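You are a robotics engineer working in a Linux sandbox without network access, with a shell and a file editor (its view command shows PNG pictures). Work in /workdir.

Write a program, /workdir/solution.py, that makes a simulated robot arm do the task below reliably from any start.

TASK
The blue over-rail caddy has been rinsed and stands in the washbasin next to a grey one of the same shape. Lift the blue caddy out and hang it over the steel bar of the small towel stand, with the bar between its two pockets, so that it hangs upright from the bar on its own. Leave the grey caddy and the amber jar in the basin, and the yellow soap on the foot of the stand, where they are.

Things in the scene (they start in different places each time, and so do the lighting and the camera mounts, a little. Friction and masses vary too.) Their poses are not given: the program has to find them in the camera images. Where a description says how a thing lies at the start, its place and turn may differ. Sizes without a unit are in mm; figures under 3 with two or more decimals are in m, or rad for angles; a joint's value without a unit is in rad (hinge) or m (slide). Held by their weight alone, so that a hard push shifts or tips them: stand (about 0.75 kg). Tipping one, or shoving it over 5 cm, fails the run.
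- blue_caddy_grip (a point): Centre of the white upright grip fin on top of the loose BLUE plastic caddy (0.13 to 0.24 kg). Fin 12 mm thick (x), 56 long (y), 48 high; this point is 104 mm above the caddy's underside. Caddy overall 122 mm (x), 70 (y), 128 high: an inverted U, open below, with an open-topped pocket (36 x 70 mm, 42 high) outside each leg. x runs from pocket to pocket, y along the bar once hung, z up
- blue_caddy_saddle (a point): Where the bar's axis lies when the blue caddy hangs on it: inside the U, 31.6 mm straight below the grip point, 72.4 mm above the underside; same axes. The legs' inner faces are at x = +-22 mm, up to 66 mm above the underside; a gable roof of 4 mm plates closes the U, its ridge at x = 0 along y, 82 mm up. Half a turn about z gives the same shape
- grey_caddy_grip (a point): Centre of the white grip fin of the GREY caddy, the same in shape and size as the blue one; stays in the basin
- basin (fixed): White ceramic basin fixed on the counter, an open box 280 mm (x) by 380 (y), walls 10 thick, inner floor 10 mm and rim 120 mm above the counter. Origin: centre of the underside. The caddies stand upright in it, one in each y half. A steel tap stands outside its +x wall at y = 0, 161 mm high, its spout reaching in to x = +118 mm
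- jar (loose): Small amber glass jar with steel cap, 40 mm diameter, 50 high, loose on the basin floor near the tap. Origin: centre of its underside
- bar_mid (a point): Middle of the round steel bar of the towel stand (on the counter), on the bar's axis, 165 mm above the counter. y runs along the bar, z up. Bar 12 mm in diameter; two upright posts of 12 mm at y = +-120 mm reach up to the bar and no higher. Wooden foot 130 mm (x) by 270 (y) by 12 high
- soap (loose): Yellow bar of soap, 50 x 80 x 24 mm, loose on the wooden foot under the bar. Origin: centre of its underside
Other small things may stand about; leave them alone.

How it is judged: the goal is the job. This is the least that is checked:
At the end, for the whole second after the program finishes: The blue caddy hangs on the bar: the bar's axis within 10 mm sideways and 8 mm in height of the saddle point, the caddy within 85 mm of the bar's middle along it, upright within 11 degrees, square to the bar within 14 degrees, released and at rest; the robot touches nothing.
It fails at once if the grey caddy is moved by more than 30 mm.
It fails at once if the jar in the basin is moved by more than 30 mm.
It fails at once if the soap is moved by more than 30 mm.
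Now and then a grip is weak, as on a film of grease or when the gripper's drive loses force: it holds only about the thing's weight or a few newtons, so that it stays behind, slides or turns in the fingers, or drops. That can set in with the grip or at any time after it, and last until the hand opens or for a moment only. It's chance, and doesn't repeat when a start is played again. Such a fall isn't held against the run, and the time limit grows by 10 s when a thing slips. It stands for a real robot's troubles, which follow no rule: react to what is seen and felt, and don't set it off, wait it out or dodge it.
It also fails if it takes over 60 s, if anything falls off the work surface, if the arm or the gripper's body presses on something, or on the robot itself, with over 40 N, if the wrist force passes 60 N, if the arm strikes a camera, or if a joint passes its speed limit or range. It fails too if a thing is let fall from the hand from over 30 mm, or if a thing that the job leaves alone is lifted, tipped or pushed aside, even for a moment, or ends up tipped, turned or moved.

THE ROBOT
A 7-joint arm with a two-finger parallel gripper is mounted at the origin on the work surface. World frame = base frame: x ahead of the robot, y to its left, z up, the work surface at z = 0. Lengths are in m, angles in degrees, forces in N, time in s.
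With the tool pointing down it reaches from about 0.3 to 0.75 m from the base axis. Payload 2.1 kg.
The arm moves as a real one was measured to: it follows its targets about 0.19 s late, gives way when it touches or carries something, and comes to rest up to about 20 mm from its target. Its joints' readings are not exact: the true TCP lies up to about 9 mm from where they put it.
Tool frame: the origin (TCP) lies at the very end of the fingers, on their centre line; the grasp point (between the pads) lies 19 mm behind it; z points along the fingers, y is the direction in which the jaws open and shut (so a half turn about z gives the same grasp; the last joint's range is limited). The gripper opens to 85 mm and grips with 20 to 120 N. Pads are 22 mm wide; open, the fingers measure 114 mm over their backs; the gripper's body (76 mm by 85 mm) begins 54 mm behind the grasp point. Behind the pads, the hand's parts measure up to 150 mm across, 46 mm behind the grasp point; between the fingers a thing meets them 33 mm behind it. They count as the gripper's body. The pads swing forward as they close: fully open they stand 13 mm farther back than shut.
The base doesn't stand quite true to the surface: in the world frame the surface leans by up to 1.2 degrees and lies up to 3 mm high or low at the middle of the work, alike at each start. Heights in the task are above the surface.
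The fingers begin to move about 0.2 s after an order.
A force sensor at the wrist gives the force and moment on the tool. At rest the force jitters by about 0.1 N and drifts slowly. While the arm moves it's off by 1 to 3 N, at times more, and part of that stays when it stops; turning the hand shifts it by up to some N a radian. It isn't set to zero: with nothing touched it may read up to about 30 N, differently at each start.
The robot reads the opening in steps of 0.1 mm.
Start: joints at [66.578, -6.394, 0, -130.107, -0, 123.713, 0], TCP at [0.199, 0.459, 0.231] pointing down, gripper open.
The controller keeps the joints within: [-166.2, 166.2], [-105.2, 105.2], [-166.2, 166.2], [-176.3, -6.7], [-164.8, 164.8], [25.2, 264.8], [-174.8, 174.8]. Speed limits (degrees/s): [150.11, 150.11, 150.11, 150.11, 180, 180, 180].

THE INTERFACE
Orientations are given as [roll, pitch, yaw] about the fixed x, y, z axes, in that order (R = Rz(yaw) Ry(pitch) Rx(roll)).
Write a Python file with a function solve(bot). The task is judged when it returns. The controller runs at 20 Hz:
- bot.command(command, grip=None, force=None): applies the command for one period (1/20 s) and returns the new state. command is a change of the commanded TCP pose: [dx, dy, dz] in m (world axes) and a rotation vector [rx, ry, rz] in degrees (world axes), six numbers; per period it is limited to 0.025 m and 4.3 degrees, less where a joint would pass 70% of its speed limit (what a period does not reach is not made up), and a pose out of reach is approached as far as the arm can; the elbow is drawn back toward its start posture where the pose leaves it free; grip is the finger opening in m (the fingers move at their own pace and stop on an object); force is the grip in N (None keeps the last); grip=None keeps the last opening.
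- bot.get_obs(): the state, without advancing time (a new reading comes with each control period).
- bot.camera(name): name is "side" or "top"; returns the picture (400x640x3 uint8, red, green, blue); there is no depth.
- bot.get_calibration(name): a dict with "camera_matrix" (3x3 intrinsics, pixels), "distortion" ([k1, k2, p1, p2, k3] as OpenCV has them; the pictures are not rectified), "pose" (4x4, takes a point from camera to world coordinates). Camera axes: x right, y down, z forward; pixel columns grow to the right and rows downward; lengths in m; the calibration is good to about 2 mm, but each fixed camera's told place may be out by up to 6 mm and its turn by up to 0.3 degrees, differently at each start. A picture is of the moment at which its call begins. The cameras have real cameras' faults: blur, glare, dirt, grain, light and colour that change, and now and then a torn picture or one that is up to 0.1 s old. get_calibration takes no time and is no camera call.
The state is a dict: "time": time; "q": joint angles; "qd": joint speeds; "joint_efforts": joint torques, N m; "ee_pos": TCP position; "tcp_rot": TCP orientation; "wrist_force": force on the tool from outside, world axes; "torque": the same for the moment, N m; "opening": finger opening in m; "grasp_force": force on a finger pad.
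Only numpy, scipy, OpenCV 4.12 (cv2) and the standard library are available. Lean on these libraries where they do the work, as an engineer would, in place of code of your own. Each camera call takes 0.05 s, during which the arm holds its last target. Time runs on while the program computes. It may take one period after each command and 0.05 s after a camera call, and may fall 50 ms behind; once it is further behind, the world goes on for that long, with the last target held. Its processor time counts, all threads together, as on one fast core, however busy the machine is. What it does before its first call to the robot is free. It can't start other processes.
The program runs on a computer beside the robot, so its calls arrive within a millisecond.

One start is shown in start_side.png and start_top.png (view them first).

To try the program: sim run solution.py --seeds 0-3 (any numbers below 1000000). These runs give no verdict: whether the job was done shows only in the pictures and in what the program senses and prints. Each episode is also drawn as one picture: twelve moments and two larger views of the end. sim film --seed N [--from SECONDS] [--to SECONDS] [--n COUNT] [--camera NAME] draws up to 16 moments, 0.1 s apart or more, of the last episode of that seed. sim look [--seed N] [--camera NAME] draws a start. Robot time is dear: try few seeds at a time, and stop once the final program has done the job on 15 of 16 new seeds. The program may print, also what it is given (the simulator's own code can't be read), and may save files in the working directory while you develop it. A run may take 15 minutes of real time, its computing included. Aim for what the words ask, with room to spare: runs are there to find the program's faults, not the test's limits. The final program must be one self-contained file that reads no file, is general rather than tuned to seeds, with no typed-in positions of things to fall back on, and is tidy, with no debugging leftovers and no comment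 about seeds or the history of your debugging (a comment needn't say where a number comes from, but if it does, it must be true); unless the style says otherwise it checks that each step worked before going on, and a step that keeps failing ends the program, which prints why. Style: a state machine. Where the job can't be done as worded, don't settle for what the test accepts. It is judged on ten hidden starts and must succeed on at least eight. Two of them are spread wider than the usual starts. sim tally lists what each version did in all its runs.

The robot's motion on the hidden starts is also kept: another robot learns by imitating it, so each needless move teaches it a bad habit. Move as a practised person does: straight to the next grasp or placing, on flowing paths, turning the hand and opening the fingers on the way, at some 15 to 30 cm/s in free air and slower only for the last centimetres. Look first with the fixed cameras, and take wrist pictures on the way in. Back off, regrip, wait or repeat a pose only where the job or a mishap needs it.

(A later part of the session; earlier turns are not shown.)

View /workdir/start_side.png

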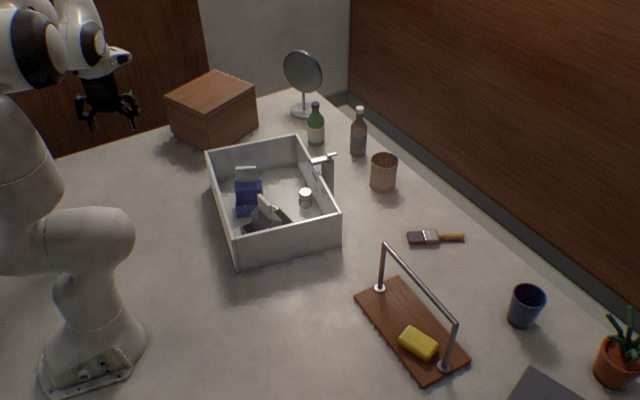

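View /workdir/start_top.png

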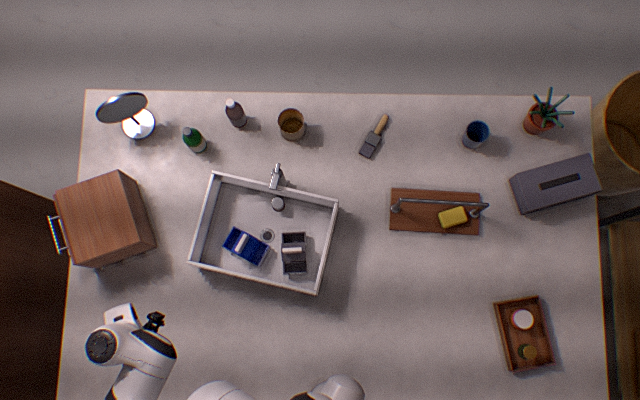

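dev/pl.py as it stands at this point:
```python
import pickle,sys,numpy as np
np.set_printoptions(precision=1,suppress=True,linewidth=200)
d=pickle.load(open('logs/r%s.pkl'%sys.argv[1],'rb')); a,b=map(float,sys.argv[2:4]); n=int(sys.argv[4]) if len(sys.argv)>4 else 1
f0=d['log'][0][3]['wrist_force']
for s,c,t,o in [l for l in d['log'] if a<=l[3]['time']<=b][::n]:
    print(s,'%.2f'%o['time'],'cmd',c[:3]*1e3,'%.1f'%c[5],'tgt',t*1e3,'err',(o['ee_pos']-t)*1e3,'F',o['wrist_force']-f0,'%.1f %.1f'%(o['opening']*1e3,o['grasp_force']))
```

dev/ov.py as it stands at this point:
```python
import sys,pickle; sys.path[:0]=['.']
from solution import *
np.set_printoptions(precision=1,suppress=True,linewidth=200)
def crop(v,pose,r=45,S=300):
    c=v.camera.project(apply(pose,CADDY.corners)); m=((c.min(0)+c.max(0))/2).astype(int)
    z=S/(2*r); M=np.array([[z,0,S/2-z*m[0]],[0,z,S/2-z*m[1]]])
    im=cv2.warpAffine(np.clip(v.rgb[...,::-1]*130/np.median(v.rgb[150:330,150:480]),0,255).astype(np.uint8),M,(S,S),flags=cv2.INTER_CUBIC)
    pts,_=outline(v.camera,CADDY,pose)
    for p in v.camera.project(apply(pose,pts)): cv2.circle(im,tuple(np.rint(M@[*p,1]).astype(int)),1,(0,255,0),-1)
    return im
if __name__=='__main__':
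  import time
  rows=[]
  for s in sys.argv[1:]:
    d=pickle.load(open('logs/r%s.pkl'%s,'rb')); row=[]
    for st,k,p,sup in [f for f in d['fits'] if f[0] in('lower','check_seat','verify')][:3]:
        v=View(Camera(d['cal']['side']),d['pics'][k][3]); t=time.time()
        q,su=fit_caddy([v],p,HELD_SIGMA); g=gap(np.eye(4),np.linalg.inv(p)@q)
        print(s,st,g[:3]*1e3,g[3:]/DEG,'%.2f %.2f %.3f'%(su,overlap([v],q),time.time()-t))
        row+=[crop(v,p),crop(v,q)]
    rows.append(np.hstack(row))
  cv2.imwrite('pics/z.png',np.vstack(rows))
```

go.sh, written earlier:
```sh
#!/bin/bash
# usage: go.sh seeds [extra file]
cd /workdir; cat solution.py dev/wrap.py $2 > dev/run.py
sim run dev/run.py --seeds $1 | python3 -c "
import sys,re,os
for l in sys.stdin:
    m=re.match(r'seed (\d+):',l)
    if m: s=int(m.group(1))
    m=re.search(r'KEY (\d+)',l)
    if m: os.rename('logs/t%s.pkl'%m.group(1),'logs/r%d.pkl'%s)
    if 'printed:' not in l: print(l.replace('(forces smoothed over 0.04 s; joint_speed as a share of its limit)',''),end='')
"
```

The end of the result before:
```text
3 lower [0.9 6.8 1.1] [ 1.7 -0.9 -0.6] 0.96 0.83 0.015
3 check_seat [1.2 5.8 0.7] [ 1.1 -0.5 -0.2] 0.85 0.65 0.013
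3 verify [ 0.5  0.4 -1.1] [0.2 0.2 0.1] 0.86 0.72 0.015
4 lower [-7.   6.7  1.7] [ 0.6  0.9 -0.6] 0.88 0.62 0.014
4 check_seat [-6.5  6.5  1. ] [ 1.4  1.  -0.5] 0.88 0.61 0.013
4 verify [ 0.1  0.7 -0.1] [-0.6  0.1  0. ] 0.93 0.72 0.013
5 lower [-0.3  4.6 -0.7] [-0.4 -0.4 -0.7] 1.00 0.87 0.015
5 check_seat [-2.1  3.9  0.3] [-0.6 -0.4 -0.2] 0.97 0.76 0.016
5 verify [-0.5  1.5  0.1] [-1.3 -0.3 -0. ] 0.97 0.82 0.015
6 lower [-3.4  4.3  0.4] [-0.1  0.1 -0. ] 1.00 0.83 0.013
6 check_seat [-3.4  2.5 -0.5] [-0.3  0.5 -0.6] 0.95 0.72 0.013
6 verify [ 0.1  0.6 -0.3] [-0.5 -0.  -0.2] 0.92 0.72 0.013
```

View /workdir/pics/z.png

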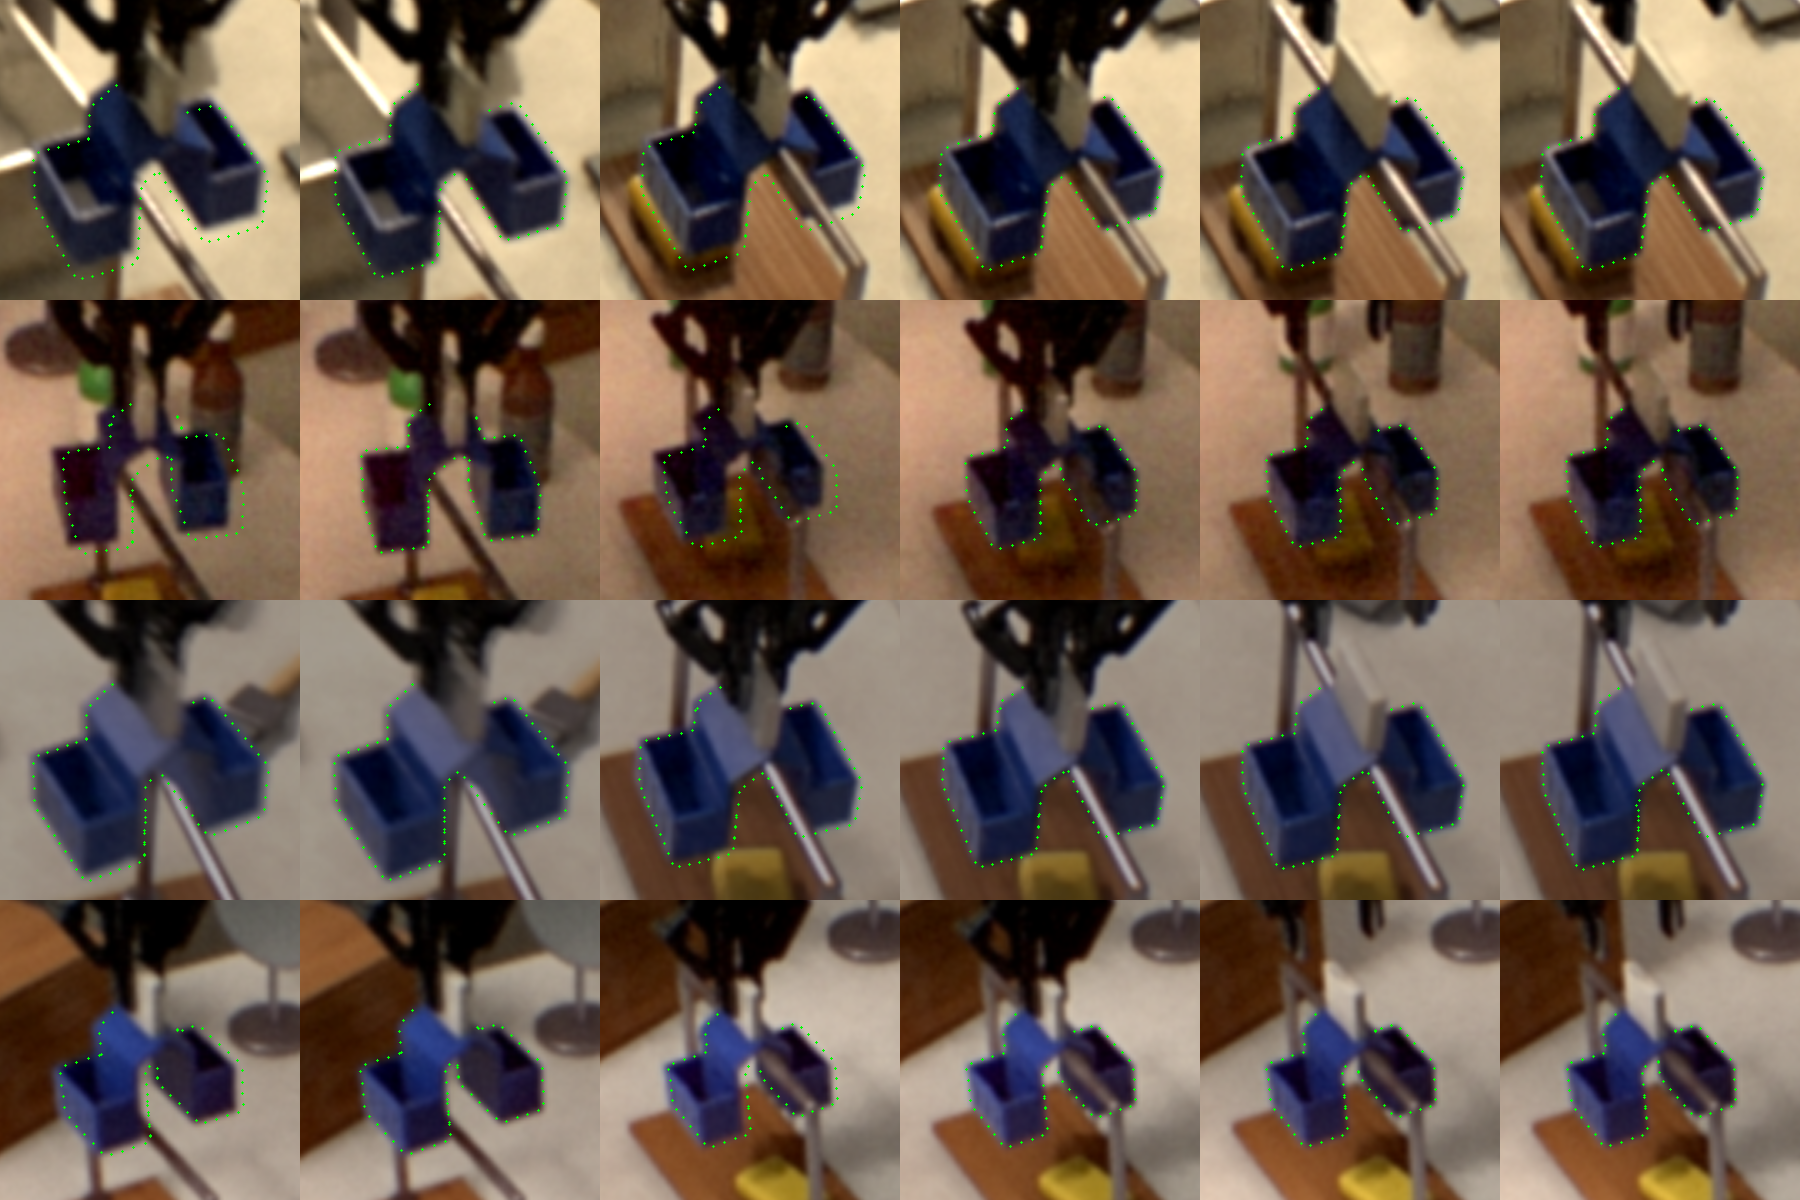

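```bash
cd /workdir; dev/go.sh 7-14
```

```text
seed 7: ran (11.18 s, 0.13 s of it while the program computed)
  peaks : {'wrist_N': 4.68, 'joint_speed': 0.43}
      caddy [380.9 358.2 113.6] lean 0 stand [ 636.3 -224.5    1.1]
      at grasp [-1.2  0.5  1.3] q7 -60
      fit lower [3.2 1.1 1.1] [ 1.1 -0.5  0.8] 0.80
      fit check_seat [1.6 1.1 0.3] [ 1.3  0.  -0.2] 0.94
      seat [1.4 3.  2.1] 1.9 0.5 q7 -146
      fit verify [1.5 0.1 0.3] [ 1.2 -1.2 -0.1] 0.94
      fit verify [1.7 0.3 0.4] [ 1. -1. -0.] 0.94
    Done: the blue caddy hangs on the bar.
    look@0.0 reach@0.3 grasp@2.5 carry@3.0 lower@6.4 check_seat@8.2 release@8.3 verify@9.7
    KEY 24257172 min grip 59.8
seed 8: ran (12.49 s, 0.14 s of it while the program computed)
  peaks : {'wrist_N': 5.07, 'joint_speed': 0.23}
      caddy [ 476.2 -156.6  114. ] lean 0 stand [536.7 278.1  -2.8]
      at grasp [-0.1  1.8  1.4] q7 -64
      fit lower [-2.9  1.7 -0.3] [-0.5  0.6 -0.7] 1.00
      fit check_seat [-0.6  1.3  0.1] [-0.1 -0.3  0.4] 1.00
      seat [ 0.8  1.3 -0.9] 0.4 0.3 q7 -65
      fit verify [ 0.  -0.6 -0.2] [-0.2 -0.5  0.4] 1.00
      fit verify [ 0.1 -1.  -0.2] [-0.2 -0.2  0.7] 0.98
    Done: the blue caddy hangs on the bar.
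    look@0.0 reach@0.3 grasp@4.2 carry@4.8 lower@7.4 check_seat@9.5 release@9.6 verify@11.0
    KEY 27778402 min grip 39.6
seed 9: ran (11.22 s, 0.12 s of it while the program computed)
  peaks : {'wrist_N': 4.7, 'joint_speed': 0.21}
      caddy [535.5  93.8 112.8] lean 0 stand [ 578.4 -284.8    0.2]
      at grasp [-1.4  1.1  1.2] q7 -11
      fit lower [-2.7 -0.3  0.4] [-0.4  0.5 -0.1] 0.98
      fit check_seat [-4.4 -5.8  1.4] [-0.9  0.6  0.4] 1.00
      seat [3.6 6.8 5.2] 1.4 0.4 q7 21
      fit verify [ 0.3 -0.7 -0.2] [ 0.7 -1.   0.5] 1.00
      fit verify [ 0.4 -0.6 -0.1] [ 0.6 -0.9  0.6] 0.97
    Done: the blue caddy hangs on the bar.
    look@0.0 reach@0.3 grasp@3.6 carry@4.1 lower@6.5 check_seat@8.2 release@8.4 verify@9.7
    KEY 25623932 min grip 59.3
seed 10: ran (13.49 s, 0.14 s of it while the program computed)
  peaks : {'wrist_N': 5.89, 'joint_speed': 0.32}
      caddy [ 532.2 -302.3  114.8] lean 0 stand [500.7 246.6   0.2]
      at grasp [-1.6  1.5  5. ] q7 -141
      fit lower [ 3.3 -0.8  1. ] [ 0.9 -0.1  0. ] 1.00
      fit check_seat [1.  1.7 0.4] [0.9 0.  0.1] 0.98
      seat [ 3.9  2.7 -2.4] 1.0 0.1 q7 -98
      fit verify [ 1.  -1.1  0.1] [ 0.3 -0.2  0.7] 0.98
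      fit verify [ 1.  -1.2  0.1] [ 0.4 -0.4  0.6] 0.98
    Done: the blue caddy hangs on the bar.
    look@0.0 reach@0.3 grasp@4.8 carry@5.3 lower@8.3 check_seat@10.5 release@10.6 verify@12.0
    KEY 28270650 min grip 59.4
seed 11: ran (13.3 s, 0.15 s of it while the program computed)
  peaks : {'wrist_N': 6.18, 'joint_speed': 0.25}
      caddy [ 537.3 -238.4  116. ] lean 0 stand [467.  288.8  -0.4]
      at grasp [-1.3  1.6  4. ] q7 -83
      fit lower [-5.6 -0.6 -1.3] [-0.2  0.6 -0.4] 0.99
      fit check_seat [-2.6  2.5  0.6] [-0.3 -0.   0.1] 0.93
      seat [ 1.9  3.8 -2.8] 0.5 0.0 q7 -45
      fit verify [ 0.4 -2.9 -0.3] [-0.5 -1.  -1. ] 0.95
      fit verify [ 0.6 -2.8 -0.2] [-0.4 -0.9 -0.9] 0.95
    Done: the blue caddy hangs on the bar.
    look@0.0 reach@0.3 grasp@4.6 carry@5.2 lower@8.1 check_seat@10.3 release@10.4 verify@11.8
    KEY 25286298 min grip 58.6
seed 12: ran (11.69 s, 0.14 s of it while the program computed)
  peaks : {'wrist_N': 5.69, 'joint_speed': 0.24}
      caddy [531.3 385.9 112.3] lean 0 stand [ 508.9 -158.9    1.2]
      at grasp [-2.6 -0.2  2.5] q7 27
      fit lower [ 1.8 -2.7 -0.6] [-0.6 -0.3  0.6] 0.97
      fit check_seat [ 2.9 -3.5  0.3] [ 0.4 -0.1 -0.3] 0.99
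      seat [ 1.4  2.  -1.9] 1.1 1.1 q7 89
      fit verify [-0.6 -1.4 -0.3] [-0.  -1.9 -0.4] 0.99
      fit verify [-0.6 -1.4 -0.3] [-0.1 -1.9 -0.5] 0.99
    Done: the blue caddy hangs on the bar.
    look@0.0 reach@0.3 grasp@3.0 carry@3.5 lower@6.5 check_seat@8.7 release@8.8 verify@10.2
    KEY 26540645 min grip 59.4
seed 13: ran (11.34 s, 0.14 s of it while the program computed)
  peaks : {'wrist_N': 4.69, 'joint_speed': 0.44}
      caddy [360.8 331.6 112.3] lean 0 stand [ 614.2 -203.6   -0.3]
      at grasp [-0.4  1.5 -0.6] q7 -62
      fit lower [ 0.1  2.5 -0.4] [-0.1  0.1 -0.3] 0.99
      fit check_seat [-2.4  1.9 -0.3] [-2.2 -0.4 -0.4] 0.99
      seat [ 1.   4.1 -0.2] 1.2 0.5 q7 -89
      fit verify [-0.4  1.  -0.2] [-1.3 -1.2 -0.8] 0.99
      fit verify [-0.4  0.9 -0.2] [-1.3 -1.2 -0.8] 0.99
    Done: the blue caddy hangs on the bar.
    look@0.0 reach@0.3 grasp@2.5 carry@3.0 lower@6.2 check_seat@8.3 release@8.5 verify@9.8
    KEY 28016973 min grip 48.7
seed 14: ran (11.62 s, 0.12 s of it while the program computed)
  peaks : {'wrist_N': 5.67, 'joint_speed': 0.23}
      caddy [550.3 342.4 111.8] lean 0 stand [ 669.7 -230.1   -0.4]
      at grasp [-2.5 -0.3  2.4] q7 10
      fit lower [-4.2  1.   1.9] [-2.7  0.9  0.6] 1.00
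      fit check_seat [-0.3 -3.  -0. ] [ 0.3 -0.1 -0. ] 0.98
      seat [-0.2  4.1  2.1] 0.2 0.1 q7 44
      fit verify [0.9 1.2 0.1] [ 0.7 -0.1  1.1] 0.94
      fit verify [1.2 1.1 0.2] [ 0.7 -0.1  1.1] 0.94
    Done: the blue caddy hangs on the bar.
    look@0.0 reach@0.3 grasp@3.1 carry@3.6 lower@6.8 check_seat@8.6 release@8.8 verify@10.1
    KEY 27699368 min grip 58.8
seed 7 drawn, picture: /workdir/pics/film_41_7.png
seed 8 drawn, picture: /workdir/pics/film_41_8.png
seed 9 drawn, picture: /workdir/pics/film_41_9.png
seed 10 drawn, picture: /workdir/pics/film_41_10.png
seed 11 drawn, picture: /workdir/pics/film_41_11.png
seed 12 drawn, picture: /workdir/pics/film_41_12.png
seed 13 drawn, picture: /workdir/pics/film_41_13.png
seed 14 drawn, picture: /workdir/pics/film_41_14.png
8 run
```

```bash
cd /workdir; python3 dev/pl.py 9 6.3 8.8;  python3 dev/pl.py 8 4.6 5.1; python3 dev/ov.py 9 13 7; sim tally
```

View /workdir/pics/z.png

```text
carry 6.33 cmd [  1.4 -11.9   0.1] -2.1 tgt [ 575.8 -237.9  302.8] err [-15.7  43.3  -1.1] F [-0.7  0.4 -2.3] 11.1 59.3
carry 6.38 cmd [  1.3 -10.8   0.1] -2.0 tgt [ 577.2 -248.7  302.8] err [-15.8  41.1  -0.9] F [-0.1 -0.4 -3. ] 11.1 59.3
carry 6.42 cmd [ 1.2 -9.6  0.1] -1.7 tgt [ 578.3 -258.3  302.8] err [-15.7  37.9  -0.8] F [-0.7  0.1 -2.4] 11.1 59.3
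carry 6.47 cmd [ 1.  -8.1  0.1] -1.5 tgt [ 579.3 -266.4  302.8] err [-15.4  33.8  -0.7] F [ 0.3 -0.4 -2.4] 11.1 59.3
carry 6.53 cmd [ 0.8 -6.7  0. ] -1.2 tgt [ 580.1 -273.1  302.8] err [-15.   29.   -0.8] F [ 0.5 -0.2 -2.8] 11.1 59.3
lower 6.62 cmd [ 0.6 -5.2  0. ] -0.9 tgt [ 580.7 -278.3  302.7] err [-13.1  14.4  -1.2] F [-0.8 -0.7 -2.7] 11.1 59.3
lower 6.67 cmd [ 0.4 -3.8 -0.2] -0.7 tgt [ 581.1 -282.1  302.4] err [-12.2  10.9  -1.4] F [-0.6 -0.7 -2.7] 11.1 59.3
lower 6.72 cmd [ 0.1 -2.7 -0.8] -0.4 tgt [ 581.2 -284.8  301.6] err [-11.2   8.1  -1.1] F [-0.4 -1.2 -2.3] 11.1 59.3
lower 6.78 cmd [-0.1 -1.8 -1.5] -0.2 tgt [ 581.1 -286.6  299.9] err [-9.9  5.6  0.1] F [-0.5 -0.8 -2.8] 11.1 59.3
lower 6.83 cmd [-0.3 -1.1 -2.3] -0.1 tgt [ 580.8 -287.7  297.4] err [-8.6  3.2  2.1] F [-0.  -0.3 -2.3] 11.1 59.3
lower 6.88 cmd [-0.3 -0.6 -3.3] -0.1 tgt [ 580.5 -288.2  293.9] err [-7.3  1.   5. ] F [-0.4 -0.5 -2.3] 11.1 59.3
lower 6.92 cmd [ 0.2 -0.2 -4.5] -0.1 tgt [ 580.2 -288.6  289.4] err [-6.4 -0.5  8.6] F [-0.1 -0.6 -1.8] 11.1 59.3
lower 6.97 cmd [ 0.3 -0.  -5.4] -0.1 tgt [ 580.  -288.8  284.1] err [-6.1 -1.1 12.4] F [-0.6 -0.3 -1.8] 11.1 59.3
lower 7.03 cmd [ 0.4  0.1 -6.1] -0.1 tgt [ 579.9 -288.9  277.9] err [-6.1 -1.1 16.5] F [-0.7 -0.3 -2.7] 11.1 59.3
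lower 7.08 cmd [ 0.4  0.1 -6.7] -0.1 tgt [ 579.9 -288.9  271.2] err [-6.2 -0.8 20.6] F [-0.4 -0.2 -2.4] 11.1 59.4
lower 7.12 cmd [ 0.4  0.1 -7. ] -0.1 tgt [ 579.9 -288.9  264.3] err [-6.2 -0.4 24.3] F [-0.5 -0.4 -2.3] 11.1 59.4
lower 7.17 cmd [ 0.4  0.  -7. ] -0.1 tgt [ 579.9 -288.9  257.3] err [-6.2  0.1 27.4] F [-0.7 -0.4 -1.9] 11.1 59.4
lower 7.22 cmd [ 0.4 -0.  -7. ] -0.1 tgt [ 579.9 -288.9  250.3] err [-5.7  0.3 29.6] F [-0.3  0.2 -2.1] 11.1 59.4
lower 7.28 cmd [ 0.4 -0.  -7. ] -0.1 tgt [ 579.9 -288.9  243.3] err [-4.8  0.3 30.8] F [-0.4 -0.4 -2.1] 11.1 59.4
lower 7.33 cmd [ 0.3 -0.  -7. ] -0.0 tgt [ 579.9 -288.9  236.3] err [-3.9  0.  31.1] F [-0.5 -0.3 -1.6] 11.1 59.4
lower 7.38 cmd [ 0.3 -0.  -6.8] -0.0 tgt [ 579.9 -288.9  229.5] err [-3.  -0.3 30.6] F [-0.1 -0.7 -2.2] 11.1 59.4
lower 7.42 cmd [ 0.2  0.  -6.4] -0.0 tgt [ 579.9 -288.9  223.1] err [-2.3 -0.5 29.2] F [-0.9  0.  -2.3] 11.1 59.4
lower 7.47 cmd [ 0.1  0.  -5.7] -0.0 tgt [ 579.9 -288.9  217.4] err [-1.8 -0.8 27.1] F [-1.2 -0.3 -2.7] 11.1 59.4
lower 7.53 cmd [ 0.1  0.1 -5. ] -0.0 tgt [ 579.9 -288.9  212.4] err [-1.4 -1.1 24.3] F [-0.7 -0.6 -3.3] 11.1 59.4
lower 7.58 cmd [ 0.1  0.1 -4.3] -0.0 tgt [ 579.9 -288.9  208.1] err [-1.2 -1.2 21.2] F [-0.9 -0.1 -2.9] 11.1 59.4
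lower 7.62 cmd [ 0.1  0.1 -3.6] -0.0 tgt [ 579.9 -288.9  204.6] err [-1.2 -1.3 18. ] F [-1.   0.4 -3.2] 11.1 59.4
lower 7.67 cmd [ 0.1  0.1 -2.9] -0.0 tgt [ 579.9 -288.9  201.6] err [-1.2 -1.4 14.9] F [-0.7 -0.2 -2.9] 11.1 59.4
lower 7.72 cmd [ 0.1  0.1 -2.3] -0.0 tgt [ 579.9 -288.9  199.3] err [-1.2 -1.4 12.1] F [-0.5 -0.2 -3.1] 11.1 59.4
lower 7.78 cmd [ 0.1  0.1 -1.8] -0.0 tgt [ 579.9 -288.9  197.5] err [-1.2 -1.3  9.6] F [-0.7 -0.1 -3.1] 11.1 59.4
lower 7.83 cmd [ 0.1  0.1 -1.4] -0.0 tgt [ 579.9 -288.9  196.1] err [-1.2 -1.1  7.5] F [-0.1 -0.  -3.3] 11.1 59.4
lower 7.88 cmd [ 0.   0.  -1.3] 0.0 tgt [ 579.9 -288.9  194.9] err [-1.2 -1.   6.2] F [-0.5  0.2 -3.4] 11.1 59.4
lower 7.92 cmd [ 0.   0.  -1.2] 0.0 tgt [ 579.9 -288.9  193.6] err [-1.2 -0.8  5.5] F [-0.4 -0.  -3.1] 11.1 59.4
lower 7.97 cmd [ 0.   0.  -1.2] 0.0 tgt [ 579.9 -288.9  192.4] err [-1.2 -0.5  5.5] F [-0.4  0.2 -2.7] 11.1 59.4
lower 8.03 cmd [ 0.   0.  -1.2] 0.0 tgt [ 579.9 -288.9  191.1] err [-1.2 -0.3  5.7] F [-0.7 -0.1 -2.7] 11.1 59.4
lower 8.07 cmd [ 0.   0.  -1.2] 0.0 tgt [ 579.9 -288.9  189.9] err [-1.1 -0.1  6.3] F [-0.3 -0.2 -2.5] 11.1 59.4
lower 8.12 cmd [ 0.   0.  -1.2] 0.0 tgt [ 579.9 -288.9  188.6] err [-1.   0.1  6.8] F [-0.6 -0.2 -2.5] 11.1 59.4
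lower 8.18 cmd [ 0.   0.  -1.2] 0.0 tgt [ 579.9 -288.9  187.4] err [-1.   0.3  7.3] F [-0.7 -0.1 -2.3] 11.1 59.4
lower 8.22 cmd [ 0.   0.  -1.2] 0.0 tgt [ 579.9 -288.9  186.1] err [-1.   0.4  7.9] F [-2.7 -0.8  2.1] 11.1 60.0
check_seat 8.28 cmd [0.  0.  1.2] 0.0 tgt [ 579.9 -288.9  187.4] err [-1.  -0.1  6.5] F [-1.  -0.7 -0.9] 11.1 59.6
check_seat 8.32 cmd [0.  0.  1.2] 0.0 tgt [ 579.9 -288.9  188.6] err [-1.1 -0.5  5. ] F [-2.  -0.8  0.1] 11.1 59.7
release 8.43 cmd [0. 0. 0.] 0.0 tgt [ 579.9 -288.9  188.6] err [-1.2 -0.9  4.8] F [-1.8 -0.6 -0.2] 11.1 59.6
release 8.47 cmd [0. 0. 0.] 0.0 tgt [ 579.9 -288.9  188.6] err [-1.3 -1.1  4.7] F [-1.8 -0.7  0.2] 11.1 59.6
release 8.53 cmd [0. 0. 0.] 0.0 tgt [ 579.9 -288.9  188.6] err [-1.3 -1.1  4.7] F [-2.1 -0.8  0.5] 11.1 59.7
release 8.57 cmd [0. 0. 0.] 0.0 tgt [ 579.9 -288.9  188.6] err [-1.3 -1.1  4.6] F [-2.3 -0.7  1.2] 11.1 59.8
release 8.62 cmd [0. 0. 0.] 0.0 tgt [ 579.9 -288.9  188.6] err [-1.1 -1.1  4.5] F [-1.6 -0.9 -1.1] 17.1 0.9
release 8.68 cmd [0. 0. 0.] 0.0 tgt [ 579.9 -288.9  188.6] err [-0.7 -0.6  4.5] F [-0.6 -0.1 -0.3] 24.5 0.0
release 8.72 cmd [0. 0. 0.] 0.0 tgt [ 579.9 -288.9  188.6] err [-0.1  0.1  4.4] F [-0.6  0.1  0.3] 31.9 0.0
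release 8.78 cmd [ 0.  -0.  -0.1] 0.0 tgt [ 579.9 -288.9  188.8] err [0.5 0.9 4.2] F [-0.3  0.1 -0.1] 39.4 0.0
grasp 4.64 cmd [0. 0. 0.] 0.0 tgt [ 476.2 -156.6  108. ] err [ 1.9 -2.2 -2. ] F [0.  0.3 0. ] 26.8 0.0
grasp 4.69 cmd [0. 0. 0.] 0.0 tgt [ 476.2 -156.6  108. ] err [ 2.  -2.1 -2.1] F [0.1 0.3 0.2] 19.3 0.0
grasp 4.74 cmd [0. 0. 0.] 0.0 tgt [ 476.2 -156.6  108. ] err [ 2.  -1.8 -2.3] F [-1.1 -0.9  4.1] 11.8 15.9
grasp 4.79 cmd [0. 0. 0.] 0.0 tgt [ 476.2 -156.6  108. ] err [ 3.  -2.  -1.3] F [-0.3  0.2 -1.1] 11.3 58.3
carry 4.84 cmd [-0.2  0.1  0.2] 0.0 tgt [ 476.2 -156.6  108.1] err [ 2.9 -1.9 -1.5] F [ 0.7  0.2 -2. ] 11.3 58.4
carry 4.89 cmd [-0.2  0.1  0.8] 0.0 tgt [ 476.2 -156.6  108.8] err [ 2.7 -1.6 -2.5] F [-0.1 -0.2  0.7] 11.3 58.8
carry 4.94 cmd [-0.2  0.1  2. ] 0.0 tgt [ 476.2 -156.6  110.6] err [ 2.8 -1.5 -4.3] F [0.  0.4 0.9] 11.3 59.0
carry 4.99 cmd [-0.2  0.1  3.5] 0.0 tgt [ 476.2 -156.6  114.1] err [ 3.  -1.5 -7.7] F [-0.2 -0.1  0.5] 11.3 59.0
carry 5.04 cmd [-0.2  0.1  5.4] 0.0 tgt [ 476.2 -156.6  119.3] err [  3.   -1.5 -12.9] F [ 0.2 -0.1 -0.6] 11.3 58.8
carry 5.09 cmd [-0.2  0.1  7.2] 0.0 tgt [ 476.2 -156.6  126.6] err [  3.1  -1.6 -19.9] F [-0.2  0.1 -1.8] 11.4 50.2
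9 lower [-2.8 -4.   0.4] [-0.4  0.5  0. ] 1.00 0.85 0.017
9 check_seat [-0.8 -0.5 -0.3] [0.3 0.  0.1] 1.00 0.83 0.017
9 verify [ 0.2 -0.1 -0.4] [ 0.1 -0.  -0. ] 1.00 0.88 0.014
13 lower [-1.5  2.6 -0.6] [ 0.   0.3 -0.2] 1.00 0.82 0.014
13 check_seat [-0.5  1.8  0.1] [-1.4 -0.3 -0.3] 0.99 0.76 0.015
13 verify [-0.1  1.2  0. ] [-1.1 -0.1 -0.1] 0.99 0.78 0.017
7 lower [0.9 2.6 0. ] [ 0.9 -0.2  0.4] 0.82 0.45 0.016
7 check_seat [ 0.5 -0.2 -0.2] [ 0.2  0.2 -0.1] 0.94 0.64 0.016
7 verify [ 0.7 -0.4 -0.2] [0.4 0.2 0.1] 0.94 0.65 0.014
version 1, dev/grab.py: 2 runs, on seeds 0-1; peak wrist force 0 N, highest fall 0 mm, largest shift of a thing to be left alone 0 mm
version 2, dev/grab.py: 24 runs, on seeds 0-23; peak wrist force 0 N, highest fall 0 mm, largest shift of a thing to be left alone 0 mm
version 3, dev/exp.py: 3 runs, on seeds 0-2; peak wrist force 5 N, highest fall 0 mm, largest shift of a thing to be left alone 0 mm
version 4, dev/run.py: 4 runs, on seeds 3-6; peak wrist force 6 N, highest fall 0 mm, largest shift of a thing to be left alone 0 mm
version 5, dev/run.py: 8 runs, on seeds 7-14; peak wrist force 6 N, highest fall 0 mm, largest shift of a thing to be left alone 0 mm
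The program as it stands hasn't run.
```

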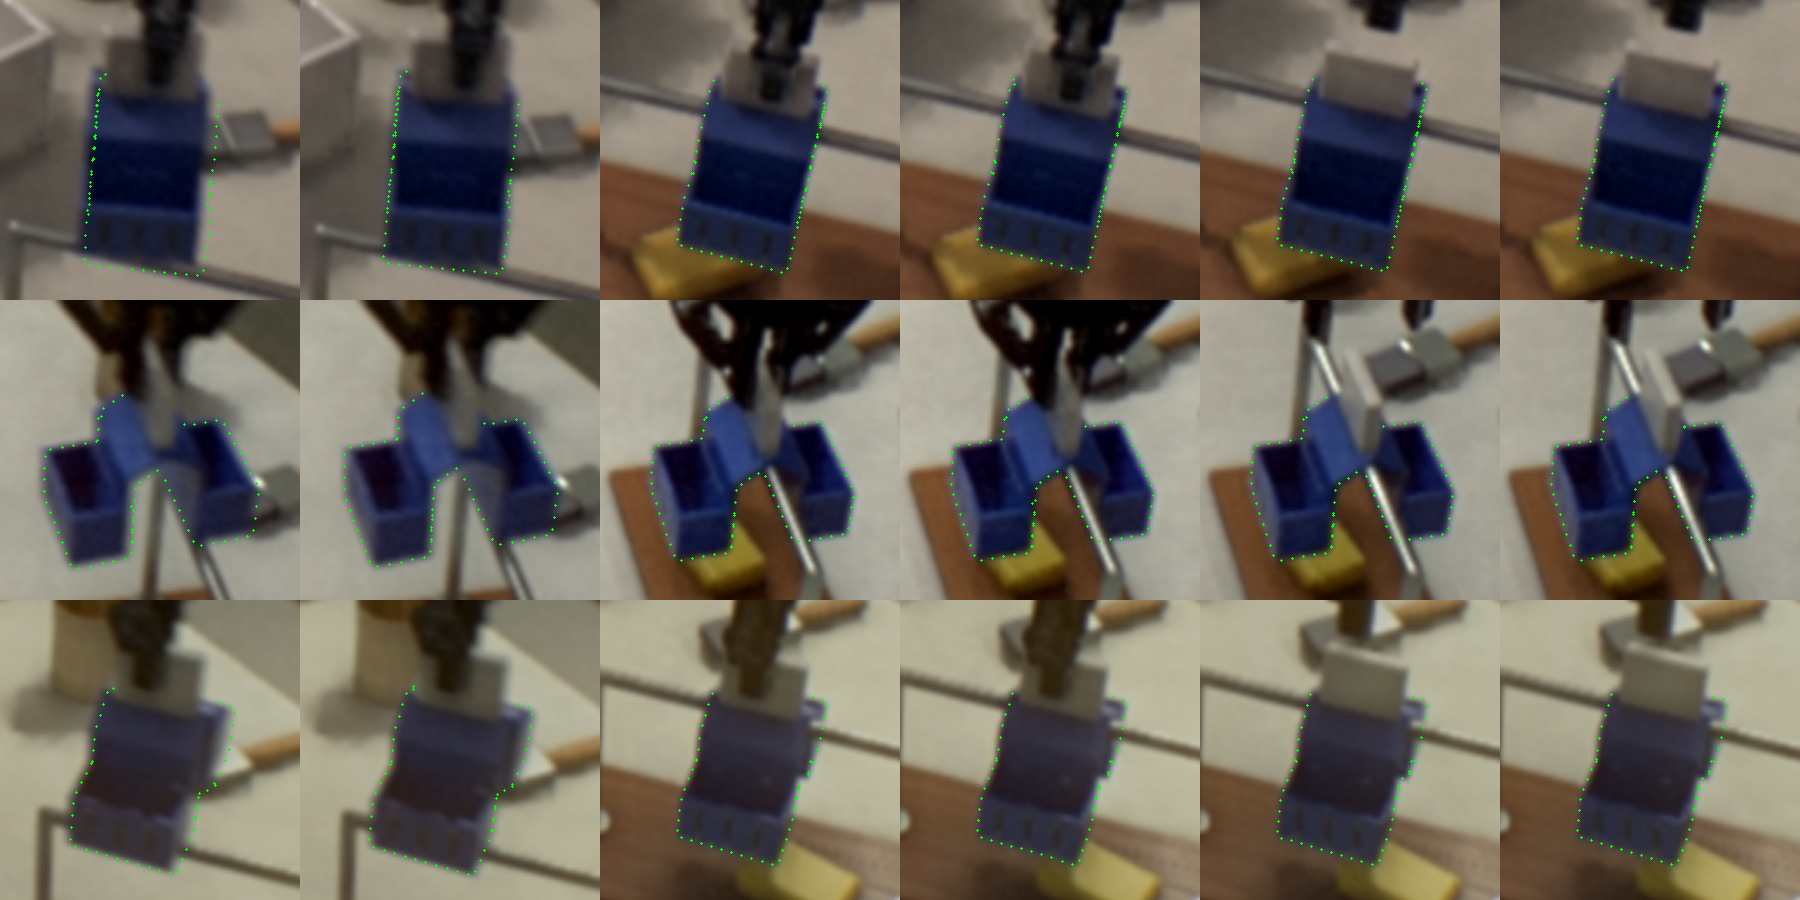

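```bash
cd /workdir; cat > dev/trim.py <<'E'
import pickle,numpy as np
from scipy.signal import lfilter
np.set_printoptions(precision=1,suppress=True,linewidth=200)
L=[]
for s in [3]+list(range(5,15)):
    d=pickle.load(open('logs/r%d.pkl'%s,'rb')); lg=d['log']
    st=[l[0] for l in lg]; T=np.array([l[2] for l in lg]); P=np.array([l[3]['ee_pos'] for l in lg]); C=np.cumsum([l[1][:3] for l in lg],0)
    trim=C-(T-T[0])-C[0]; t=np.array([l[3]['time'] for l in lg])
    L.append((st,T,P,trim,t,d['stand']))
def lagf(x): return lfilter([0,0,.16],[1,-1.2,.36],x,axis=0)
def run(gain,move,kp,idx,zg=None):
    R=[]
    for st,T,P,trim,t,stand in L:
        base=P-lagf(trim); n=len(T); tr=np.zeros((n,3)); y=np.zeros((n,3)); I=np.zeros(3); ef=np.zeros(3)
        g=st.index('carry'); seat=st.index('check_seat')
        for k in range(n):
            if k>=6:
                y[k]=1.2*y[k-1]-.36*y[k-2]+.16*tr[k-2]
                if not (g-6<k<g or k>seat-10):
                    ref=T[k-idx] if idx else np.array([np.interp(t[k-1]-.2,t,T[:,j]) for j in range(3)])
                    e=ref-(base[k-1]+y[k-1]); v=(T[k]-T[k-6])/.3
                    a=np.linalg.norm(v[:2])<.04; b=abs(v[2])<.04
                    I=I+e*.05*np.where([a,a,b],gain,[move,move,move if zg is None else zg]); ef=ef+.5*(e-ef)
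                tr[k]=I+kp*ef
        Q=base+y; lo=st.index('lower'); ax=stand[:3,0]
        ent=lo+np.argmax(P[lo:,2]<stand[2,3]+.171+.098)
        R.append([(Q[ent]-T[seat-3])@ax,(Q[seat-8]-T[seat-8])@ax,np.linalg.norm((Q[g-3]-T[g-3])[:2]),(Q[g-3]-T[g-3])[2]])
    R=np.array(R)*1e3; print(gain,move,kp,idx,zg,'rms',np.sqrt((R**2).mean(0)),'max',abs(R).max(0))
print('entry, seat, grasp xy, grasp z')
for a in [(0,0,0,4),(1.3,0,0,4),(1.3,0,0,0),(1.3,.5,0,0),(1.3,1.3,0,0),(2,2,0,0),(1.3,0,.5,0),(1.3,.5,.5,0),(1.3,1.3,.5,0),(2,2,.5,0),(2,2,.3,0),(1.3,1.3,.5,0,0),(1,1,.7,0),(2,2,.7,0)]: run(*a)
E
python3 dev/trim.py
python3 - <<'E'
import numpy as np
q2,q4=np.radians([-6.394,-130.107])
def w(q2,q4):
    R=lambda a:np.array([[np.cos(a),np.sin(a)],[-np.sin(a),np.cos(a)]])
    return np.array([0,.333])+R(q2)@[.0825,.316]+R(q2-q4)@[-.0825,.384]
W=w(q2,q4);L=W[1]-.231;print(W,L)
for z in(.11,.19,.28,.30): print(z,np.sqrt(.719**2-(z+L-.333)**2)+.088)
E
```

```text
entry, seat, grasp xy, grasp z
0 0 0 4 None rms [2.2 2.3 3.1 4.1] max [3.5 3.2 4.7 6.3]
1.3 0 0 4 None rms [2.9 0.9 3.7 3.2] max [5.2 1.6 5.2 5.5]
1.3 0 0 0 None rms [2.9 0.9 3.6 2.9] max [5.4 1.5 5.1 5.2]
1.3 0.5 0 0 None rms [2.5 0.5 3.8 2.6] max [4.2 0.7 5.3 4.5]
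1.3 1.3 0 0 None rms [4.3 0.6 4.3 2.1] max [9.1 1.3 6.  3.8]
2 2 0 0 None rms [5.7 1.  3.  1.4] max [10.1  1.7  4.2  2.7]
1.3 0 0.5 0 None rms [1.7 1.2 2.3 2.2] max [3.5 2.  3.2 3.6]
1.3 0.5 0.5 0 None rms [1.8 0.8 2.4 2. ] max [3.2 1.2 3.3 3.4]
1.3 1.3 0.5 0 None rms [2.5 0.5 3.  1.8] max [5.4 0.7 4.1 3.1]
2 2 0.5 0 None rms [3.1 0.3 2.7 1.5] max [6.1 0.4 3.8 2.6]
2 2 0.3 0 None rms [3.9 0.4 2.8 1.4] max [7.4 0.6 3.9 2.7]
1.3 1.3 0.5 0 0 rms [2.5 0.5 3.  2.2] max [5.4 0.7 4.1 3.6]
1 1 0.7 0 None rms [1.9 0.7 2.5 1.9] max [4.  1.  3.5 3.2]
2 2 0.7 0 None rms [2.5 0.3 2.6 1.5] max [5.  0.8 3.7 2.6]
[0.41200779 0.51171504] 0.2807150379000518
0.11 0.8046798269800788
0.19 0.7936880106223906
0.28 0.7699874350119494
0.3 0.7629801923006154
```

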